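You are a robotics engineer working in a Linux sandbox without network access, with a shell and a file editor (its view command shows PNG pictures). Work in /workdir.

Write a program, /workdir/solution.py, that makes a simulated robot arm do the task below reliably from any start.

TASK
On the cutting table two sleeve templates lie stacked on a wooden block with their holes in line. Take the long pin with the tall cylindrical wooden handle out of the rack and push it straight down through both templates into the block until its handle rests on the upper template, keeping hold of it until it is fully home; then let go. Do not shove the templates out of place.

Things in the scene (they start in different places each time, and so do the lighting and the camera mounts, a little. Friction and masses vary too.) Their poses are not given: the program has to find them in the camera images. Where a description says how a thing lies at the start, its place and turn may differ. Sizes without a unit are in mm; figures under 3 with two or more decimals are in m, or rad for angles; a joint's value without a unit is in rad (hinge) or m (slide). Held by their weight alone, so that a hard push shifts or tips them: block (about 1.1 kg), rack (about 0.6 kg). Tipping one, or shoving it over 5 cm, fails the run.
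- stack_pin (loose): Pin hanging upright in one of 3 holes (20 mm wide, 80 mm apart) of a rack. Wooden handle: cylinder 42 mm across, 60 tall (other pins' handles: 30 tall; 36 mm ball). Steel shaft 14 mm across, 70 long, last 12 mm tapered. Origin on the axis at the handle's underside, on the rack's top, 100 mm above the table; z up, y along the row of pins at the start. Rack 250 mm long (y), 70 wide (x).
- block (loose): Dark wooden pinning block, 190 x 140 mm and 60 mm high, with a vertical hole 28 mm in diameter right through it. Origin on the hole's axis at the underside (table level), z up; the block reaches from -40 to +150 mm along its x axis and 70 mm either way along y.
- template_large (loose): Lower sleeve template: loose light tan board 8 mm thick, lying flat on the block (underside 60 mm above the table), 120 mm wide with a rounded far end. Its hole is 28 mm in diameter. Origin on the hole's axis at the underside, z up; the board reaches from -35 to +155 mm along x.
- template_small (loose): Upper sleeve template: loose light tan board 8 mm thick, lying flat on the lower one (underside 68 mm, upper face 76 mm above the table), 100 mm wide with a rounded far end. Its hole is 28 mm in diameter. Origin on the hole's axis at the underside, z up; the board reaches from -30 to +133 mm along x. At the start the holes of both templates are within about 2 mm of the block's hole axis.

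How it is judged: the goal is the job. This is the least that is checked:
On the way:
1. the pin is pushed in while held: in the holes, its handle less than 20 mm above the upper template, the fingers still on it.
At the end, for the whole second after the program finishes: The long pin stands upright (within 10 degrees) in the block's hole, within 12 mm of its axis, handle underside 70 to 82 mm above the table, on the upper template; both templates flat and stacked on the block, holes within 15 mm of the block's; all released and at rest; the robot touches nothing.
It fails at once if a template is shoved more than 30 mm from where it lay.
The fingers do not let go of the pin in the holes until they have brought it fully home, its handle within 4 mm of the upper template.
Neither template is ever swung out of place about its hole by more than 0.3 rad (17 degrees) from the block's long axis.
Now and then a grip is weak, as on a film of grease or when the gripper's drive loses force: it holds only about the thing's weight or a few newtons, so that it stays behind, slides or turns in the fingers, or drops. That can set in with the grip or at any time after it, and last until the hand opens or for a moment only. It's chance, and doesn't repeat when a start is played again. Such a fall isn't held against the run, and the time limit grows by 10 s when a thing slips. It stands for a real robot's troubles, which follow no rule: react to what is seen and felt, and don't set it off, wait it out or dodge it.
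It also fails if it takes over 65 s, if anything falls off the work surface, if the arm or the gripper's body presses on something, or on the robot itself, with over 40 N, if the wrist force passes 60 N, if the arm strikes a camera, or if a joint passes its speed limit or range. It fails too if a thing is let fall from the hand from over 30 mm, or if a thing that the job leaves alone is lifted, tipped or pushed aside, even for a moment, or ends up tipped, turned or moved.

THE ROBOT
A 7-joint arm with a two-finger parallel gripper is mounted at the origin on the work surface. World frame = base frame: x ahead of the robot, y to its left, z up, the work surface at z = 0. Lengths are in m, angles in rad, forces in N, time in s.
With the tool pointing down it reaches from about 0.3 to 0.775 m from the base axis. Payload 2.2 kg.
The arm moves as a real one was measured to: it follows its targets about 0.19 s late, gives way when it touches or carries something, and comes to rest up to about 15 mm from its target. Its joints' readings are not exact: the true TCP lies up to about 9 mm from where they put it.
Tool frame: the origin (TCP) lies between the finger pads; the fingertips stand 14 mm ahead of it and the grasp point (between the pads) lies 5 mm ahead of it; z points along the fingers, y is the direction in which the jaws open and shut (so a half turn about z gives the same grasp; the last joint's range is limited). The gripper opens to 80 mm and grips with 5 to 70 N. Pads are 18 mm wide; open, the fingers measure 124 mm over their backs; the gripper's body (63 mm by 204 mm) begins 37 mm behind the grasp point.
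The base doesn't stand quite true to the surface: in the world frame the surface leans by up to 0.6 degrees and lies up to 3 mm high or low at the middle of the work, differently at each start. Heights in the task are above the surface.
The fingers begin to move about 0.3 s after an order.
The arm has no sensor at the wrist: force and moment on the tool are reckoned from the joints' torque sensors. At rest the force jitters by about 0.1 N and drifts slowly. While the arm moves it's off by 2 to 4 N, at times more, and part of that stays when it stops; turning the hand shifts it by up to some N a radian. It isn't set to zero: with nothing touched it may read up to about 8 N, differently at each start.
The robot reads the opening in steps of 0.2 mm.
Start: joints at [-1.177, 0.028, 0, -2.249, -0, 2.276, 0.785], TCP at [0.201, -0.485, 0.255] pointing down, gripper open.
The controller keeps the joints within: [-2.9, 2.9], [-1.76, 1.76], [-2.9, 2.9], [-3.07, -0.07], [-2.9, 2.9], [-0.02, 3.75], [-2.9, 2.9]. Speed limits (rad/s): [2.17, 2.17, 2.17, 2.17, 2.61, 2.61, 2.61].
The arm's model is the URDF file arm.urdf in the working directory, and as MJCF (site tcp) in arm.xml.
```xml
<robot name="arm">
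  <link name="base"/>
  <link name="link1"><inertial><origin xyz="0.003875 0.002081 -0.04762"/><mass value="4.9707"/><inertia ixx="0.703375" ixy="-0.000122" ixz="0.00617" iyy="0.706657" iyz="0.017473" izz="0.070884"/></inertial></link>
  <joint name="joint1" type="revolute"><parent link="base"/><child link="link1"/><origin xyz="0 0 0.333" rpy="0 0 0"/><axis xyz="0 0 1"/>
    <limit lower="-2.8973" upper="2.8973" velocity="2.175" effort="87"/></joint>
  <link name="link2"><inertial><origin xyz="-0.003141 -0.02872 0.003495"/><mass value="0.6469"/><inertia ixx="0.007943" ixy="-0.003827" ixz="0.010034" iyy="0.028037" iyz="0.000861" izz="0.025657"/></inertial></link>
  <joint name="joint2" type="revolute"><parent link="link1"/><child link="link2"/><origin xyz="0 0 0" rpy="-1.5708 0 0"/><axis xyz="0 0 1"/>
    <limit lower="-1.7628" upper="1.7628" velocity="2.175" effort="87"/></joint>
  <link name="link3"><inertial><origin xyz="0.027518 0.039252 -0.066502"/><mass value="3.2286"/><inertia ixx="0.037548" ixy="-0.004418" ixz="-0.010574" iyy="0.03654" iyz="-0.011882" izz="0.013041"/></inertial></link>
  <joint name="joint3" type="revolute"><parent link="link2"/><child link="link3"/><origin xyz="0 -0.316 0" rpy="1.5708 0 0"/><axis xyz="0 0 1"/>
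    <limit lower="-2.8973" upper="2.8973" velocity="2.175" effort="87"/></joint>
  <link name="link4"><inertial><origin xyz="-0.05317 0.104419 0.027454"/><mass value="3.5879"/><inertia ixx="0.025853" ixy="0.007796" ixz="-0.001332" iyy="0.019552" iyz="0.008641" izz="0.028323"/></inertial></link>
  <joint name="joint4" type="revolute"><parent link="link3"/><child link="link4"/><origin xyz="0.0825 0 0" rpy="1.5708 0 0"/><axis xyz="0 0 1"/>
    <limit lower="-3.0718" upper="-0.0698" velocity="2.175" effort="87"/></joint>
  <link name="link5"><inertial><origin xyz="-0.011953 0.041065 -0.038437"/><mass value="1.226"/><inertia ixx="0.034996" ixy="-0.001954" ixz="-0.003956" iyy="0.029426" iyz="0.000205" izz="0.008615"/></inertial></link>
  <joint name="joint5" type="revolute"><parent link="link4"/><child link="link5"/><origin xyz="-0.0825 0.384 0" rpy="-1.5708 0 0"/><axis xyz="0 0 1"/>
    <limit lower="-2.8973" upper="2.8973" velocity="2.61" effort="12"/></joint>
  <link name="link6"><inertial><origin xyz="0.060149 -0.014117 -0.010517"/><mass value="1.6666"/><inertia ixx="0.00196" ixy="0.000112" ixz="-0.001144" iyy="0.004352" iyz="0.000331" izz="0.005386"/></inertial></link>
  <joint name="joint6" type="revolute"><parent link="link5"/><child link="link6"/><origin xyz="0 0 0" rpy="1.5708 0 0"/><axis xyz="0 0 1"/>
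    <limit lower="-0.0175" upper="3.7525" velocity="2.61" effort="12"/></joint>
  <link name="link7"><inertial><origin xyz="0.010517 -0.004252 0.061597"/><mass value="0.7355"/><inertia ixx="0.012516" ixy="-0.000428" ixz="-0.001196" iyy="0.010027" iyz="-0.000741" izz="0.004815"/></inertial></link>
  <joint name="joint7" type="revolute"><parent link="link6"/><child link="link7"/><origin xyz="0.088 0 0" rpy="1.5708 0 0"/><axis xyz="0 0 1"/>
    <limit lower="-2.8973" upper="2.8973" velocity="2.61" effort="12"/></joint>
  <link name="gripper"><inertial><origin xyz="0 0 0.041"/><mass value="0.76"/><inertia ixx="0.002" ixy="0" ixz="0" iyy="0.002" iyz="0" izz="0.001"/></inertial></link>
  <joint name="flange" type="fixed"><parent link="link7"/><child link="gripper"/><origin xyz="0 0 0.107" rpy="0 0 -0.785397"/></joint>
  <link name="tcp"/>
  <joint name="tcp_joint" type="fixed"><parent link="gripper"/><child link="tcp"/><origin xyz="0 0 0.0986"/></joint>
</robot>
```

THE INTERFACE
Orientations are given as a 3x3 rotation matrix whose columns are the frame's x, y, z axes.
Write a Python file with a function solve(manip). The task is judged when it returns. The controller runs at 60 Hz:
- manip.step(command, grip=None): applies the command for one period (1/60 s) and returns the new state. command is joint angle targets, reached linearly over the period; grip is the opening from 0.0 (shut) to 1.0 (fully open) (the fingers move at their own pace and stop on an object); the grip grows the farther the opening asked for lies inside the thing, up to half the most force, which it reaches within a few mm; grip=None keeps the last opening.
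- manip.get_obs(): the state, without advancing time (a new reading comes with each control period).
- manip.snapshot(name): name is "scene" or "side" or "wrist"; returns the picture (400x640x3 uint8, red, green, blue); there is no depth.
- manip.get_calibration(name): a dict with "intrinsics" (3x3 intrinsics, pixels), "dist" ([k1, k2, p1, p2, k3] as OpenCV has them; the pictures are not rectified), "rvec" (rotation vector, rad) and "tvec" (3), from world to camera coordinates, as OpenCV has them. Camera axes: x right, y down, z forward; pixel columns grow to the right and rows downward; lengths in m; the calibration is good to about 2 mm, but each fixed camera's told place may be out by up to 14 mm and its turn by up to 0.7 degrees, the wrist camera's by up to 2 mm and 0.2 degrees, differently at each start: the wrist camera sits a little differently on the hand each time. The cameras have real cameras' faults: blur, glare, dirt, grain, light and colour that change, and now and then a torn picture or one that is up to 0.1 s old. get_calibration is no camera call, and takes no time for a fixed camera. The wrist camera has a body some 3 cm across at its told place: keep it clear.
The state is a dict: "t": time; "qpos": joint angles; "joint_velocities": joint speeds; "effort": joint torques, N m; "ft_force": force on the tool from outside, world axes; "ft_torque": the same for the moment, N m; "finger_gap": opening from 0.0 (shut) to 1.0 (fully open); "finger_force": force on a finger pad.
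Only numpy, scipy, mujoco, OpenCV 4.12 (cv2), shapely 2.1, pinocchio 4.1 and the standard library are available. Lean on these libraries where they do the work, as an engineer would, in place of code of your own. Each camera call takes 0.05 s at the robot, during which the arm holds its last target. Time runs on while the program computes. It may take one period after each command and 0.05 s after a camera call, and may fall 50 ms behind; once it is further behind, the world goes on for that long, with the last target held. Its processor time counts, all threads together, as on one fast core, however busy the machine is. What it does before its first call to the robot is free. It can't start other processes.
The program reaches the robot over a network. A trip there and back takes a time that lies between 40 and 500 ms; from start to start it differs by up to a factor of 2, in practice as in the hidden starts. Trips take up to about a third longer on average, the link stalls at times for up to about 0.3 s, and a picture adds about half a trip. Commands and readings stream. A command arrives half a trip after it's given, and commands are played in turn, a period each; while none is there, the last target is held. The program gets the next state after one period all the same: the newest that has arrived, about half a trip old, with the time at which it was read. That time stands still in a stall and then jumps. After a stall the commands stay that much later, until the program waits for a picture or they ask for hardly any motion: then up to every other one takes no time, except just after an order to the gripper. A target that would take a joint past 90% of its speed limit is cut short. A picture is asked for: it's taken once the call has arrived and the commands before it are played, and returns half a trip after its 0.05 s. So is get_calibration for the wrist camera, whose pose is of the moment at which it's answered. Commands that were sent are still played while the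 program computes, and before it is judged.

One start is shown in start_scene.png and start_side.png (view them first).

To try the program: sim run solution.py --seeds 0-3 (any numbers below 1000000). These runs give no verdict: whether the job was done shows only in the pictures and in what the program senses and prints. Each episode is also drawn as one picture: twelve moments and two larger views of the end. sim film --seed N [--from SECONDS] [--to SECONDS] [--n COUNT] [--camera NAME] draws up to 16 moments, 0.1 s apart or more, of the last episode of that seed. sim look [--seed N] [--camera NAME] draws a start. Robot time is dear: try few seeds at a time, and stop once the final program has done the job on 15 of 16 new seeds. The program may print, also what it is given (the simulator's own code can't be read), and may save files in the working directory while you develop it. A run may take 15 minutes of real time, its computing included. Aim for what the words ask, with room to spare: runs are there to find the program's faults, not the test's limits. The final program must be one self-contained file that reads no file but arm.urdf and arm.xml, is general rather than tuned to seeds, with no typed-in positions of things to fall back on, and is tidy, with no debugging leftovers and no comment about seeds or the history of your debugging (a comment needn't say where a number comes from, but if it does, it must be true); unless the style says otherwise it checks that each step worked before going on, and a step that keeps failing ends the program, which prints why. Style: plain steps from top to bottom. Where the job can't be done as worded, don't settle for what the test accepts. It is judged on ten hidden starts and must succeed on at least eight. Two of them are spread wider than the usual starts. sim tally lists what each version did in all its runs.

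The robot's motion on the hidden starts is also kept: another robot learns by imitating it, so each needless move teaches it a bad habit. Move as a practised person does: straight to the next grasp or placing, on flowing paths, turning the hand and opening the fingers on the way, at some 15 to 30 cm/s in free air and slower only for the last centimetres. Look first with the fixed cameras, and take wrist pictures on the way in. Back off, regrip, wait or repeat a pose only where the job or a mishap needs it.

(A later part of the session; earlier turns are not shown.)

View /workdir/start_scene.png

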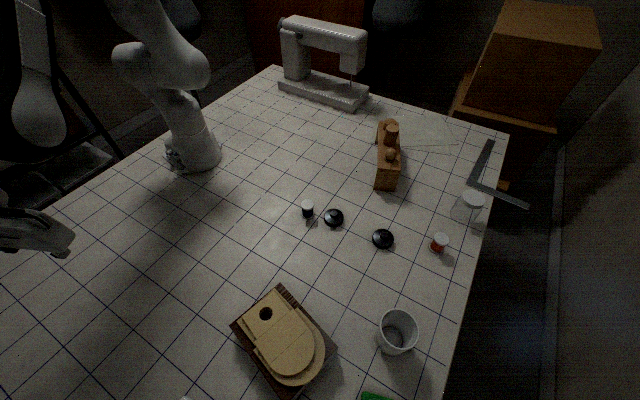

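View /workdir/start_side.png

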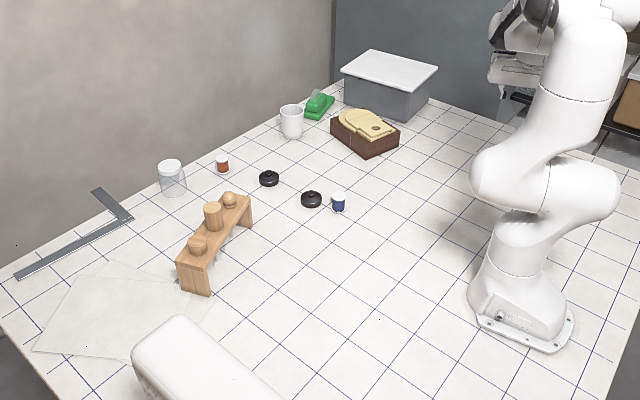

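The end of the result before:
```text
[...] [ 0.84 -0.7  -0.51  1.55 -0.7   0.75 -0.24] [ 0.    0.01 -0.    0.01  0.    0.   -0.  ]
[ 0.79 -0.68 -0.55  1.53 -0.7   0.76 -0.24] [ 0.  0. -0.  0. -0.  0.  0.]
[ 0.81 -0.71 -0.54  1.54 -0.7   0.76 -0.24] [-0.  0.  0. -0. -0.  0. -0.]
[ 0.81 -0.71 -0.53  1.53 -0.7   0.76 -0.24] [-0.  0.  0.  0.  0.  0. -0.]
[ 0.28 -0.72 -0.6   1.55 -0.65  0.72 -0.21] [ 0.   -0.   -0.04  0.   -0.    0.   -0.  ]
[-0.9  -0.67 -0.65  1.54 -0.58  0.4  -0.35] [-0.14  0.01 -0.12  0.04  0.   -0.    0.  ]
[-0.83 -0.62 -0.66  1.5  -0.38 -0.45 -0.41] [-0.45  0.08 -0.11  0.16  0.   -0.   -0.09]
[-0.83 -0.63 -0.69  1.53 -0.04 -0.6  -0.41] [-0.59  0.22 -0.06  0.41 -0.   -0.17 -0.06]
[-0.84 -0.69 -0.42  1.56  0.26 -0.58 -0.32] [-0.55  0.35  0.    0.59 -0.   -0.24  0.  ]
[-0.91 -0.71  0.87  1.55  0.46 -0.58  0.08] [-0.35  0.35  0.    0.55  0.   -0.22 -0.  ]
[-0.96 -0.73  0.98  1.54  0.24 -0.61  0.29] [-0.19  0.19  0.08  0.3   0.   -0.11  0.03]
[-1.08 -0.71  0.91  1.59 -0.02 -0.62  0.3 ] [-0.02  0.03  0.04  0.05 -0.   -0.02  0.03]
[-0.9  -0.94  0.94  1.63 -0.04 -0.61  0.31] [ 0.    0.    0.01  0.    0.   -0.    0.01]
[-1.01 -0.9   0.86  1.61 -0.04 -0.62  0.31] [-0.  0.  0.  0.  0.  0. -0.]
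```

```bash
cd /workdir; python3 - <<'E'
s=open('dev/vis.py').read()
s=s[:s.index('def tallness')]
s=s.replace("import itertools\nimport cv2\n","import itertools\nfrom collections import deque\n\nimport cv2\nimport mujoco\n")
s=s.replace("LOW_HANDLE = [lathe((0.018, 0), (0.018, 0.030))]\n","")
open('dev/head.py','w').write(s)
E
cat > dev/tail.py <<'E'
def tallness(view, rack):
    """For each of the three slots, how well the picture shows a tall handle there."""
    play = [shift(0.003 * X), shift(0.003 * Y)]
    return np.array([fit(view, HANDLE, slot_pose(rack, slot), play, levels=(1,), spacing=0.003)[1] for slot in (-1, 0, 1)])


def survey(views):
    """Poses of the stack and the rack, and the evidence for each slot, from the fixed cameras."""
    level = [shift(0.024 * X), shift(0.024 * Y), spin(0.16 * Z)]
    plans = [plan_view(view, 0.068) for view in views]
    maps = [[np.clip(cv2.filter2D(light, -1, board), -0.2, 0.6) * cv2.filter2D(wood, -1, top) for wood, light in plans]
            for _, top, board in STACK_STENCILS]
    stack = best_place(maps, [s[0] for s in STACK_STENCILS], STACK_TOP) @ frame(-0.055 * X)
    stack_fits = [fit(view, STACK, stack, level, levels=(1, 0.4, 0.15), spacing=0.008) for view in views]

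    woods = []
    for view, (T, _) in zip(views, stack_fits):
        wood = plan_view(view, RACK_TOP)[0]
        corners = apply(T, STACK[0].ends.reshape(-1, 3))
        corners = view.eye + (corners - view.eye) * ((RACK_TOP - view.eye[2]) / (corners[:, 2:] - view.eye[2]))
        cells = np.int32((corners[:, :2] - GRID[0, 0]) / CELL + 0.5)[:, ::-1]
        woods.append(cv2.fillConvexPoly(wood, cv2.convexHull(cells.copy()), 0.2))
    maps = [[cv2.filter2D(wood, -1, kernel) for wood in woods] for _, kernel in RACK_STENCILS]
    rack = best_place(maps, [s[0] for s in RACK_STENCILS], RACK_TOP)
    rack_fits = [fit(view, RACK, rack, level, levels=(1, 0.4, 0.15), spacing=0.008) for view in views]
    evidence = [tallness(view, T) for view, (T, _) in zip(views, rack_fits)]
    return stack_fits, rack_fits, evidence


DT = 1 / 60
DOWN = np.diag([1.0, -1.0, -1.0])
FAST, SLOW = 0.27, 0.05
MODEL = mujoco.MjModel.from_xml_path("arm.xml")
MODEL.opt.gravity[:] = 0
DATA = mujoco.MjData(MODEL)
JOINT_STIFFNESS = np.array([40, 30, 50, 25, 35, 25, 10.0])
JOINT_DAMPING = np.array([5.3, 6.5, 6.4, 5.4, 2.7, 2.3, 1.2])
HAND_STIFFNESS = np.repeat([400, 17.5], 3)
HAND_DAMPING = np.repeat([37, 2.4], 3)
FRICTION = np.array([0.74, 0.93, 0.79, 0.68, 0.85, 0.85, 0.34])
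SAG = np.array([0, -1.6, 0.2, 0.95, 0, 0.05, 0])


def hand_pose(q):
    DATA.qpos[:] = q
    mujoco.mj_kinematics(MODEL, DATA)
    return frame(DATA.site_xpos[0], DATA.site_xmat[0].reshape(3, 3))


def jacobian(point):
    J = np.zeros((6, 7))
    mujoco.mj_comPos(MODEL, DATA)
    mujoco.mj_jac(MODEL, DATA, J[:3], J[3:], point, MODEL.nbody - 1)
    return J


def rotvec(R):
    return cv2.Rodrigues(R)[0].ravel()


def joints_for(T, q, rounds=3):
    for _ in range(rounds):
        now = hand_pose(q)
        J = jacobian(now[:3, 3].copy())
        error = np.r_[T[:3, 3] - now[:3, 3], rotvec(T[:3, :3] @ now[:3, :3].T)]
        q = q + J.T @ np.linalg.solve(J @ J.T + 1e-5 * np.eye(6), error)
    return q


class Robot:
    def __init__(self, manip):
        self.manip = manip
        self.wrist = manip.get_calibration("wrist")
        self.state = manip.get_obs()
        self.q, self.speed = self.state["qpos"].copy(), np.zeros(7)
        self.mount = np.linalg.inv(self.pose()) @ camera_pose(self.wrist)
        self.planned = deque([self.q], maxlen=45)
        self.sliding, self.heading = np.zeros(7), np.zeros(7)
        self.trim, self.ease, self.load = np.zeros(7), 0.0, 0.0
        self.opening = 0.080

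    def pose(self):
        return hand_pose(self.state["qpos"])

    def gap(self):
        return 0.080 * self.state["finger_gap"]

    def look(self, name):
        picture = self.manip.snapshot(name)
        self.state = self.manip.get_obs()
        if name == "wrist":
            return View(picture, self.wrist, self.pose() @ self.mount)
        return View(picture, self.manip.get_calibration(name))

    def step(self, q, free=False):
        speed = (q - self.q) / DT
        T = hand_pose(q)
        J = jacobian(apply(T, -0.09 * Z))
        stiffness = np.diag(JOINT_STIFFNESS) + J.T @ (HAND_STIFFNESS[:, None] * J)
        mujoco.mj_crb(MODEL, DATA)
        inertia = np.zeros(7)
        mujoco.mj_mulM(MODEL, DATA, inertia, (speed - self.speed) / DT)
        self.heading += (np.sign(speed) - self.heading) * (1 - np.exp(-np.abs(speed) * DT / 4e-4))
        self.sliding += 0.25 * (self.heading - self.sliding)
        self.ease += 0.08 * (1 - self.ease)
        if free:
            errors = np.array(self.planned) - self.state["qpos"]
            error = errors[np.linalg.norm(errors @ J[:3].T, axis=1).argmin()]
            if np.abs(speed).max() < 0.35:
                self.trim = np.clip(self.trim + 1.2 * DT * stiffness @ error, -1.5, 1.5)
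        torque = (inertia + JOINT_DAMPING * speed + J.T @ (HAND_DAMPING * (J @ speed)) + FRICTION * self.sliding
                  + self.ease * SAG + self.load * J[2] + self.trim)
        self.q, self.speed = q, speed
        self.planned.append(q)
        self.state = self.manip.step(q + np.linalg.solve(stiffness, torque), self.opening / 0.080)

    def move(self, legs, each=None, free=True, blend=0.45):
        start = hand_pose(self.q)
        path = [np.r_[start[:3, 3], 0, 0, 0]]
        for T, speed in legs:
            end = np.r_[T[:3, 3], rotvec(T[:3, :3] @ start[:3, :3].T)]
            seconds = max(np.linalg.norm((end - path[-1])[:3]) / speed, np.linalg.norm((end - path[-1])[3:]) / 1.2)
            path.extend(np.linspace(path[-1], end, int(seconds / DT) + 2)[1:])
        window = np.hanning(int(blend / DT) + 2)[1:-1]
        recent = deque([path[0]] * len(window), maxlen=len(window))
        total = len(path) + len(window)
        for i in range(total):
            recent.append(path[min(i, len(path) - 1)])
            x = window @ np.array(recent) / window.sum()
            self.step(joints_for(frame(x[:3], turn(x[3:]) @ start[:3, :3]), self.q), free)
            if each: each((total - i) * DT)

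    def wait(self, seconds, until=lambda: False):
        for _ in range(int(seconds / DT)):
            if until():
                return True
            self.step(self.q)
        return until()


def raised(T, height):
    return frame(height * Z) @ T


def fingers(robot):
    half = robot.gap() / 2
    return [box(-0.011, 0.011, side * half, side * (half + 0.02), -0.04, 0.014) for side in (-1, 1)], robot.pose()


def close_moves(view, T, across, depth, yaw):
    sight = unit(T[:3, 3] - view.eye)
    return [shift(across * X), shift(across * Y), shift(depth * sight)] + ([spin(yaw * Z)] if yaw else [])


def solve(manip):
    np.set_printoptions(precision=4,suppress=True,linewidth=200)
    robot = Robot(manip)
    s, r, e = survey([robot.look("scene"), robot.look("side")])
    stack, rack, slot = mean_pose(s), mean_pose(r), np.argmax(sum(e)) - 1
    pin = slot_pose(rack, slot)
    R = rack[:3, :3] @ DOWN
    robot.opening = 0.066
    robot.move([(frame(pin[:3, 3] + 0.115 * Z, R), FAST)], blend=0.6)
    view = robot.look("wrist")
    rack, sc = fit(view, RACK, rack, close_moves(view, rack, 0.02, 0.012, 0.06), [fingers(robot), (HANDLE, pin)])
    p0 = slot_pose(rack, slot)
    pin, s2 = fit(view, HANDLE, p0, close_moves(view, p0, 0.004, 0.003, 0), spacing=0.002, levels=(1, .3, .1))
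    print('rack', sc, 'pin', s2, (pin - p0)[:3, 3], tallness(view, rack), slot, pin[:3, 3])
    grasp = frame(pin[:3, 3] + 0.040 * Z, R)
    def close(left):
        if left < 0.3: robot.opening = 0.034
    robot.move([(raised(grasp, 0.045), 0.15), (raised(grasp, 0.015), 0.12), (grasp, 0.07)], close, blend=0.35)
    robot.wait(2, lambda: robot.state['finger_force'] > 15)
    print('grasp', robot.state['t'], (robot.pose() - grasp)[:3, 3], robot.gap(), robot.state['finger_force'])
    robot.load = 1.3
    held = np.linalg.inv(grasp) @ frame(pin[:3, 3], rack[:3, :3])
    hover = frame(stack[:3, 3] + (0.040 + SHAFT_L + 0.040) * Z, R)
    top = raised(grasp, 0.13)
    over = top.copy(); over[:2, 3] = hover[:2, 3] + 0.04 * unit(top[:2, 3] - hover[:2, 3])
    robot.move([(raised(grasp, 0.07), 0.16), (top, 0.22), (over, FAST), (hover, 0.2)])
    view = robot.look("wrist")
    H = robot.pose(); x, y, z = H[:3, :3].T
    pin, s1 = fit(view, PIN, H @ held, [shift(0.005 * x), shift(0.003 * y), shift(0.012 * z), spin(0.08 * y)], [fingers(robot)], spacing=0.002)
    st, s2 = fit(view, STACK, stack, close_moves(view, stack, 0.02, 0.012, 0.06), [fingers(robot), (PIN, pin)])
    hole, s3 = fit(view, HOLE, st, [shift(0.003 * X), shift(0.003 * Y)], [(PIN, pin)], spacing=0.001, levels=(1, .3, .1))
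    h2 = np.linalg.inv(H) @ pin
    print('held', s1, h2[:3, 3], h2[:3, 2], 'stack', s2, (st - stack)[:3, 3], 'hole', s3, (hole - st)[:3, 3])
    home = frame(hole[:3, 3], turn(np.cross(pin[:3, 2], Z)) @ pin[:3, :3]) @ np.linalg.inv(h2)
    f0 = robot.state['ft_force']
    robot.move([(raised(home, 0.088), 0.10), (raised(home, 0.055), 0.07), (raised(home, 0.012), 0.12), (raised(home, -0.008), 0.04)], blend=0.3)
    robot.wait(0.5)
    print('home', robot.state['t'], (robot.pose() - home)[:3, 3], robot.state['ft_force'] - f0, robot.gap(), robot.state['finger_force'])
    robot.opening = 0.066; robot.load = 0
    robot.wait(2, lambda: robot.gap() > 0.05)
    robot.move([(raised(home, 0.09), 0.2)])
    view = robot.look("wrist")
    pin, s2 = fit(view, HANDLE, hole, close_moves(view, hole, 0.008, 0.008, 0), spacing=0.002)
    print('end', s2, (pin - hole)[:3, 3])
E
cat > dev/rec.py <<'E'


# ---- development recorder
import pickle as _pk, time as _tm
_solve=solve; _fit=fit; _REC={'log':[],'pics':[],'fits':[]}
def fit(view,parts,T,moves,others=(),**k):
    out=_fit(view,parts,T,moves,others,**k)
    name=[n for n,v in globals().items() if v is parts]
    _REC['fits'].append((view._id,name[0] if name else '?',T,out[0],out[1])); return out
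_look=Robot.look
def _l(self,name):
    v=_look(self,name); v._id=len(_REC['pics'])
    _REC['pics'].append(dict(name=name,picture=v.picture,K=v.K,pose=v.pose,state=self.state,step=len(_REC['log']))); return v
Robot.look=_l
_step=Robot.step
def _s(self,q,*a,**k):
    _step(self,q,*a,**k); _REC['log'].append((q,self.state,self.opening,self.trim.copy(),self.manip.last))
Robot.step=_s
class _P:
    def __init__(s,m): s.m=m
    def __getattr__(s,n): return getattr(s.m,n)
    def step(s,c,g=None): s.last=c; return s.m.step(c,g)
def solve(m):
    try: _solve(_P(m))
    finally:
        n='data/run_%d.pkl'%(_tm.time()*1000%1e9); print(n); _pk.dump(_REC,open(n,'wb'))
E
cat dev/head.py dev/tail.py > dev/cur.py; cat dev/cur.py dev/rec.py > dev/run.py; sim run dev/run.py --seeds 23-25
```

```text
seed 23: ran (15.28 s, 0.41 s of it while the program computed)
  peaks (forces smoothed over 0.04 s; joint_speed as a share of its limit): {'wrist_N': 14.98, 'joint_speed': 0.31}
  printed:
    rack 0.7129992842674255 pin 0.511407196521759 [-0.0022  0.0034 -0.001 ] [0.4836 0.2837 0.5013] -1 [ 0.632  -0.2576  0.1078]
    grasp 5.5083 [ 0.0001  0.0001 -0.0006] 0.0414072049689441 17.014974653720856
    held 0.6279778480529785 [0.0032 0.0014 0.0329] [ 0.0387 -0.     -0.9993] stack 0.5036908388137817 [ 0.0046 -0.0138 -0.0083] hole 0.7745579481124878 [0.003 0.003 0.   ]
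    home 11.925 [0.0052 0.0022 0.0187] [-1.7304 -1.2291 16.73  ] 0.041077267080745335 34.97201979160309
    end 0.6211397051811218 [0.0032 0.0032 0.012 ]
    data/run_214746233.pkl
seed 24: ran (15.62 s, 0.45 s of it while the program computed)
  peaks (forces smoothed over 0.04 s; joint_speed as a share of its limit): {'wrist_N': 7.64, 'joint_speed': 0.28}
  printed:
    rack 0.7318820357322693 pin 0.6393425464630127 [-0.0033 -0.0005 -0.0039] [0.3164 0.5359 0.3085] 0 [0.5467 0.1433 0.1025]
    grasp 6.75 [-0.0002 -0.0001 -0.0005] 0.041077267080745335 35.00929534435272
    held 0.752751886844635 [ 0.0025 -0.001   0.0332] [-0.024   0.     -0.9997] stack 0.6116983890533447 [ 0.0016 -0.0045  0.0028] hole 0.895585298538208 [-0.0002  0.0005  0.    ]
    home 12.0917 [ 0.004  -0.0017  0.0033] [ 0.8508 -0.6722  6.0461] 0.041077267080745335 35.00705122947693
    end 0.67481529712677 [ 0.0011 -0.0027 -0.0042]
    data/run_214746350.pkl
seed 25: ran (15.28 s, 0.4 s of it while the program computed)
  peaks (forces smoothed over 0.04 s; joint_speed as a share of its limit): {'wrist_N': 2.44, 'joint_speed': 0.46}
  printed:
    rack 0.7162271738052368 pin 0.5434717535972595 [-0.0006  0.0016  0.001 ] [0.5312 0.2746 0.525 ] -1 [ 0.4185 -0.4231  0.1054]
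    grasp 5.0667 [ 0.0003 -0.     -0.0003] 0.0414072049689441 15.731282830238342
    held 0.27358731627464294 [0.0025 0.0003 0.046 ] [-0.044 -0.    -0.999] stack 0.7224081158638 [0.006  0.0059 0.0062] hole 0.8392146229743958 [ 0.0005 -0.0013  0.    ]
    home 11.6417 [ 0.0006 -0.0005 -0.0063] [ 0.2252 -0.7643  1.2258] 0.03398360248447205 0.0
    end 0.24856367707252502 [-0.0109 -0.0032 -0.0115]
    data/run_214757526.pkl
seed 23 drawn, picture: /workdir/pics/film_22_23.png
seed 24 drawn, picture: /workdir/pics/film_22_24.png
seed 25 drawn, picture: /workdir/pics/film_22_25.png
3 run
```

```bash
cd /workdir; cat > dev/show.py <<'E'
import sys;sys.path.insert(0,'dev')
import pickle,cv2,numpy as np
import cur as S
def view(p):
    v=S.View(p['picture'],dict(intrinsics=p['K'],dist=np.zeros(5)),p['pose']);return v
def draw(im,v,parts,T,col,Z=1,sp=.004):
    p,n=S.visible_edges(v,parts,T,spacing=sp)
    for u in v.project(p): cv2.circle(im,tuple(np.int32(((u+.5)*Z-.5)*16)),12,col,-1,cv2.LINE_AA,4)
def tile(ims,n):
    ims=ims+[ims[0]*0]*(-len(ims)%n);cv2.imwrite('pics/a.png',np.vstack([np.hstack(ims[i:i+n]) for i in range(0,len(ims),n)])[...,::-1])
if __name__=='__main__':
    ims=[]
    for f in sys.argv[1:]:
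        d=pickle.load(open(f,'rb'))
        for i,p in enumerate(d['pics']):
            if i<2: continue
            v=view(p);im=p['picture'].copy()
            for k,(j,n,T0,T,s) in enumerate([x for x in d['fits'] if x[0]==i]):
                if n!='?': draw(im,v,getattr(S,n),T,[(0,255,0),(255,0,0),(0,0,255),(255,255,0)][k%4])
            cv2.putText(im,'%s %d t=%.1f'%(f[-10:-4],i,p['state']['t']),(5,15),0,.5,(255,255,255));ims.append(im)
    tile(ims,3)
E
cat > dev/trace.py <<'E'
import sys;sys.path.insert(0,'dev')
import pickle,numpy as np,cur as S
np.set_printoptions(precision=1,suppress=True,linewidth=200)
d=pickle.load(open(sys.argv[1],'rb'));a,b,n=map(float,sys.argv[2:5])
for i,(q,o,g,trim,c) in enumerate(d['log']):
    if i%int(n)==0 and a<=o['t']<=b:
        A=S.hand_pose(q);B=S.hand_pose(o['qpos'])
        print('%.2f'%o['t'],A[:3,3]*1e3,(B-A)[:3,3]*1e3,S.rotvec(B[:3,:3]@A[:3,:3].T)*1e3,o['ft_force'],'g %.0f %.1f %.1f'%(g*1e3,o['finger_gap']*80,o['finger_force']))
E
python3 dev/show.py data/run_*; python3 dev/trace.py data/run_214757526.pkl 0 20 8
```

View /workdir/pics/a.png

View /workdir/pics/film_22_25.png

```text
1.38 [ 201.2 -484.3  252.5] [ 0.  0. -0.] [ 0. -0. -0.] [ 1.5 -3.7 -1.9] g 66 80.0 0.0
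1.52 [ 201.9 -484.1  252.4] [-0.7 -0.2  0.1] [ 0.   0.  -3.9] [ 1.6 -3.8 -1.8] g 66 80.0 0.0
1.65 [ 208.5 -482.3  251.2] [-7.3 -2.1  1.3] [  0.1   0.1 -40.9] [ 1.4 -3.7 -1.8] g 66 80.0 0.0
1.78 [ 226.4 -477.2  248.1] [-25.2  -7.    4.2] [   0.6    0.6 -141. ] [ 0.8 -4.  -1.7] g 66 80.0 0.0
1.92 [ 252.8 -469.8  243.6] [-50.2 -13.8   8.3] [   1.7    1.6 -281.6] [-1.8 -4.6  0.7] g 66 80.0 0.0
2.05 [ 281.2 -461.8  238.7] [-67.9 -17.8  10.9] [   3.5    2.6 -379.9] [-2.1 -3.3 -0.4] g 66 72.4 0.0
2.18 [ 309.6 -453.8  233.7] [-73.  -19.2  12. ] [   2.1    2.3 -411.4] [ 0.7 -3.6 -0.5] g 66 66.5 0.0
2.33 [ 338.1 -445.8  228.8] [-70.7 -18.9  12.1] [   0.4    2.7 -400.1] [-0.2 -2.5 -1.7] g 66 66.0 0.0
2.45 [ 366.5 -437.8  223.9] [-72.5 -19.7  12.6] [  -0.1    2.5 -408.4] [-1.3 -2.8  1.2] g 66 66.0 0.0
2.58 [ 392.8 -430.4  219.4] [-70.8 -19.5  12.5] [  -0.2    2.1 -396.8] [-0.7 -3.5  1.5] g 66 66.0 0.0
2.72 [ 410.7 -425.4  216.3] [-60.4 -16.7  10.8] [  -0.3    1.6 -337.7] [-0.1 -3.2 -0.9] g 66 66.0 0.0
2.85 [ 417.3 -423.5  215.1] [-38.6 -10.8   7.2] [  -1.4   -0.2 -216.9] [-1.4 -3.5 -0. ] g 66 66.0 0.0
2.98 [ 418.  -423.4  215. ] [-15.1  -4.    3.1] [ -0.6   0.1 -86.4] [-0.4 -3.5  0.9] g 66 66.0 0.0
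3.57 [ 418.  -423.3  214.2] [0.3 0.6 1.4] [1.1 3.3 1. ] [-1.3 -2.6 -0.5] g 66 66.0 0.0
3.71 [ 418.2 -423.2  204.4] [ 0.2  0.5 11.1] [1.1 3.4 1. ] [-1.3 -2.8 -0.8] g 66 66.0 0.0
3.83 [ 418.5 -423.1  187.2] [-0.1  0.4 28.4] [1.1 3.4 1. ] [-1.4 -2.8 -0.5] g 66 66.0 0.0
3.97 [ 418.5 -423.1  171.8] [-0.3  0.5 41.4] [3.1 5.1 1.8] [-1.6 -2.3  1.9] g 66 66.0 0.0
4.10 [ 418.5 -423.1  158.7] [ 0.9  0.1 40.2] [0.7 0.6 2.2] [ 1.4 -4.7  1.8] g 66 66.0 0.0
4.23 [ 418.5 -423.1  149.5] [ 0.9  0.2 30.6] [-0.3 -1.1  0.2] [ 0.5 -1.5  1.4] g 34 66.0 0.0
4.37 [ 418.5 -423.1  145.6] [ 0.6  0.1 19.3] [-0.8 -1.8 -0.7] [ 1.1 -3.8  0.4] g 34 66.0 0.0
4.50 [ 418.5 -423.1  145.4] [0.6 0.  8.2] [-1.4 -2.4 -1.3] [ 1.3 -3.6  0.8] g 34 66.0 0.0
4.63 [ 418.5 -423.1  145.4] [0.5 0.  1.2] [-1.8 -2.4 -1.5] [-0.6 -2.4  0.5] g 34 66.0 0.0
4.77 [ 418.5 -423.1  145.4] [ 0.3  0.  -0.3] [-1.9 -2.1 -1.5] [-0.6 -2.2  2. ] g 34 66.0 0.0
4.90 [ 418.5 -423.1  145.4] [ 0.3 -0.  -0.3] [-2.  -2.  -1.4] [-0.9 -1.6  1.8] g 34 57.6 0.0
5.03 [ 418.5 -423.1  145.4] [ 0.3 -0.  -0.3] [-2.1 -2.  -1.5] [-0.7 -1.6  1.5] g 34 44.7 0.0
5.17 [ 418.5 -423.1  145.7] [ 0.3 -0.1 -0.6] [-2.2 -2.  -1.4] [-1.  -1.7  1.6] g 34 41.1 34.9
5.31 [ 418.5 -423.1  150.8] [ 0.3 -0.2 -5.7] [-2.6 -2.2 -1.4] [-0.4 -2.1  2.3] g 34 41.6 8.6
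5.43 [ 418.5 -423.1  166.4] [  0.3  -0.2 -21.3] [-2.7 -2.2 -1.3] [-0.4 -1.8  1.4] g 34 41.6 6.4
5.58 [ 418.5 -423.1  186.9] [  0.4  -0.3 -41.3] [-3.5 -2.8 -1.3] [ 0.  -2.7 -1.2] g 34 41.6 6.4
5.70 [ 418.5 -423.1  208.5] [ -0.4  -0.4 -55.3] [-4.6  1.1 -1.7] [-0.8 -3.2 -0.8] g 34 41.6 6.4
5.83 [ 418.5 -423.1  233.5] [ -0.3  -0.6 -59.9] [-2.7  3.5 -1.2] [ 0.8 -2.2 -2.3] g 34 41.4 6.4
5.97 [ 418.5 -420.2  259.1] [  0.2  -3.7 -62. ] [-2.3  3.1 -0.4] [-0.  -2.  -1.7] g 34 35.0 0.0
6.10 [ 418.4 -402.2  273.2] [  0.2 -21.9 -52.4] [-2.3  2.8 -0.2] [ 0.1 -3.  -2.7] g 34 34.0 0.0
6.24 [ 418.3 -369.1  275.4] [  0.  -54.7 -26.7] [-1.9  3.  -0.1] [-0.7 -3.6  0. ] g 34 34.0 0.0
6.37 [ 418.2 -333.1  275.4] [  0.3 -84.4  -5.2] [-1.5  2.5  1.4] [ 1.2 -6.  -0.1] g 34 34.0 0.0
6.50 [ 418.  -297.1  275.4] [  0.2 -95.2   3.4] [1.2 4.1 3.8] [ 0.4 -4.8  0.5] g 34 34.0 0.0
6.64 [ 417.9 -261.1  275.4] [  1.4 -91.3   2.9] [-1.9  2.6  3.2] [-0.6 -3.1 -0.3] g 34 34.0 0.0
6.77 [ 417.8 -225.2  275.4] [  2.  -92.3   2.3] [-5.   0.5  3.3] [-0.9 -3.4  0.9] g 34 34.0 0.0
6.91 [ 417.7 -189.2  275.4] [  1.5 -90.2   2.4] [-6.4 -0.3  2.8] [ 1.9 -4.5  0.7] g 34 34.0 0.0
7.03 [ 417.5 -153.2  275.4] [  1.  -92.9   2.6] [-7.  -0.6  2.4] [ 1.8 -4.7  0.9] g 34 34.0 0.0
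7.17 [ 417.4 -117.2  275.4] [  0.8 -93.1   2.7] [-7.4 -0.8  2.2] [-0.1 -3.6  1. ] g 34 34.0 0.0
7.31 [417.3 -81.2 275.4] [  0.8 -90.9   2.8] [-8.1 -1.4  2.1] [ 1.1 -2.8  0.2] g 34 34.0 0.0
7.43 [417.2 -45.3 275.4] [  1.  -93.4   2.9] [-9.1 -3.2  2. ] [-0.2 -3.2 -0.1] g 34 34.0 0.0
7.57 [417.   -9.3 275.4] [  0.5 -93.3   3.1] [-8.  -0.5  1.7] [ 1.1 -3.6 -0.3] g 34 34.0 0.0
7.70 [416.9  26.7 275.4] [  0.2 -93.5   3.5] [-7.7  0.4  1.3] [ 1.6 -5.  -0.4] g 34 34.0 0.0
7.84 [416.8  62.7 275.4] [  0.2 -91.5   3.7] [-7.9  0.2  1. ] [ 0.8 -3.6 -0.8] g 34 34.0 0.0
7.97 [416.7  98.7 275.4] [  0.1 -94.    3.6] [-8.  -0.3  0.5] [ 0.3 -3.8 -0.6] g 34 34.0 0.0
8.11 [416.5 134.5 275.3] [ -0.7 -92.4   2.8] [-9.1 -0.7 -0.1] [-0.  -4.5  1. ] g 34 34.0 0.0
8.23 [416.4 166.6 271.5] [ -0.7 -91.1   7.2] [-10.2  -1.8  -0.7] [ 0.9 -5.8 -1.3] g 34 34.0 0.0
8.37 [416.3 188.7 257.7] [ -0.2 -77.3  21.6] [-10.5  -3.3  -0.8] [ 2.3 -3.5 -1.1] g 34 34.0 0.0
8.51 [416.3 204.3 239.4] [  0.  -55.   38.7] [-7.2  0.1 -1.5] [ 0.3 -3.3  0.8] g 34 34.0 0.0
8.63 [416.2 213.3 228.2] [  0.4 -36.6  42.5] [-1.5 -0.7 -2.7] [-0.6 -3.1  3.4] g 34 34.0 0.0
8.77 [416.2 215.1 226. ] [  0.9 -19.5  27. ] [-1.2 -2.8 -2.2] [ 1.7 -4.   1.5] g 34 34.0 0.0
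9.41 [416.3 215.2 225.8] [ 1.7 -1.6  1.8] [-2.  -2.9 -1.9] [ 1.2 -3.3  1.6] g 34 34.0 0.0
9.54 [419.  217.3 221.4] [-1.  -3.8  6.2] [ -1.4 -22.1  -0.9] [ 1.1 -3.3  1.3] g 34 34.0 0.0
9.68 [422.1 219.8 212.3] [-4.1 -6.3 15.3] [ -0.6 -44.7   0.2] [ 1.2 -3.3  1.4] g 34 34.0 0.0
9.82 [422.3 220.  203.2] [-3.7 -6.  23.2] [ -1.2 -42.6   0.9] [ 1.5 -5.2  1.8] g 34 34.0 0.0
9.94 [422.3 220.  194.1] [-1.  -2.8 25.2] [ -3.5 -13.7  -0.7] [ 0.9 -3.   0.9] g 34 34.0 0.0
10.07 [422.3 220.  184.3] [ 0.  -1.6 25.9] [-3.7  5.6 -3.2] [ 0.1 -3.1  0.5] g 34 34.0 0.0
10.21 [422.3 220.  170.5] [ 1.3 -1.3 31.7] [-3.2 -0.6 -2.6] [ 0.9 -3.3  2.8] g 34 34.0 0.0
10.34 [422.3 220.  154.9] [ 1.1 -1.5 37.9] [-3.8 -3.9 -2.4] [ 0.2 -3.3  1.5] g 34 34.0 0.0
10.47 [422.3 220.  141.5] [ 1.2 -2.4 40.4] [-4.6 -5.2 -2.8] [ 0.4 -2.4  2.5] g 34 34.0 0.0
10.61 [422.3 220.  134.8] [ 1.6 -2.6 32.1] [-4.4 -5.3 -3.7] [ 1.1 -2.7  1.2] g 34 34.0 0.0
10.75 [422.3 220.  129.6] [ 1.9 -2.7 20.7] [-4.1 -5.  -4. ] [ 1.7 -2.6 -1. ] g 34 34.0 0.0
10.88 [422.3 220.  124.5] [ 1.3 -2.6 15.1] [-4.3 -4.2 -3.4] [-0.  -3.6  0.1] g 34 34.0 0.0
11.01 [422.3 220.  120.8] [ 0.8 -2.2 13.5] [-5.  -3.9 -1.7] [ 0.6 -3.1  0.3] g 34 34.0 0.0
11.15 [422.3 220.  120.3] [ 0.8 -1.5  9. ] [-4.9 -3.6 -0.5] [-0.4 -2.8  2.6] g 34 34.0 0.0
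11.28 [422.3 220.  120.3] [ 0.8 -1.1  4.4] [-4.3 -3.   0.1] [ 0.1 -1.7  0.7] g 34 34.0 0.0
11.41 [422.3 220.  120.3] [ 0.5 -0.7  1.8] [-3.4 -1.9  0.7] [ 0.8 -3.4  2.2] g 34 34.0 0.0
11.55 [422.3 220.  120.3] [ 0.6 -0.6  1.7] [-3.1 -1.8  0.9] [ 1.1 -4.   2.7] g 34 34.0 0.0
11.68 [422.3 220.  120.3] [ 0.6 -0.5  1.7] [-2.9 -1.7  0.9] [ 1.8 -4.2  2.5] g 66 34.0 0.0
11.81 [422.3 220.  120.3] [ 0.6 -0.5  1.6] [-2.8 -1.5  0.9] [ 2.4 -4.2  2.8] g 66 34.0 0.0
11.94 [422.3 220.  120.3] [ 0.6 -0.5  1.6] [-2.8 -1.5  0.9] [ 2.2 -4.1  2.2] g 66 34.0 0.0
12.07 [422.3 220.  120.3] [ 0.5 -0.4  1.4] [-2.5 -0.9  1.1] [ 1.8 -4.2  1.4] g 66 34.0 0.0
12.21 [422.3 220.  120.3] [ 0.  -0.2  0.8] [-1.6  1.   1.4] [ 2.4 -2.3  0.5] g 66 34.0 0.0
12.34 [422.3 220.  120.3] [-0.2 -0.1  0.4] [-1.1  2.2  1.6] [ 0.4 -3.8 -0.4] g 66 42.4 0.0
12.47 [422.3 220.  120.3] [-0.3 -0.1  0.3] [-1.   2.4  1.6] [ 0.9 -3.6  0.4] g 66 55.4 0.0
12.61 [422.3 220.  123.2] [-0.3 -0.1 -2.6] [-1.   2.4  1.6] [ 1.  -3.6  0.4] g 66 65.0 0.0
12.74 [422.3 220.  138. ] [ -0.3  -0.1 -17.4] [-1.   2.4  1.6] [ 0.9 -3.5  0.4] g 66 66.0 0.0
12.88 [422.3 220.  162.7] [ -0.2  -0.1 -42.1] [-1.   2.3  1.6] [ 1.  -3.5  0.3] g 66 66.0 0.0
13.02 [422.3 220.  188.7] [  0.3   0.4 -62.3] [-0.2  1.2  0.6] [ 1.1 -2.9 -3.8] g 66 66.0 0.0
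13.14 [422.3 220.  209.7] [  0.9   0.1 -63.3] [-0.9  2.6  1.7] [ 1.3 -2.5 -2.2] g 66 66.0 0.0
13.28 [422.3 220.  217.7] [  1.4  -1.9 -43.7] [-5.5 -0.5  2.8] [ 2.8 -2.5 -0.9] g 66 66.0 0.0
```

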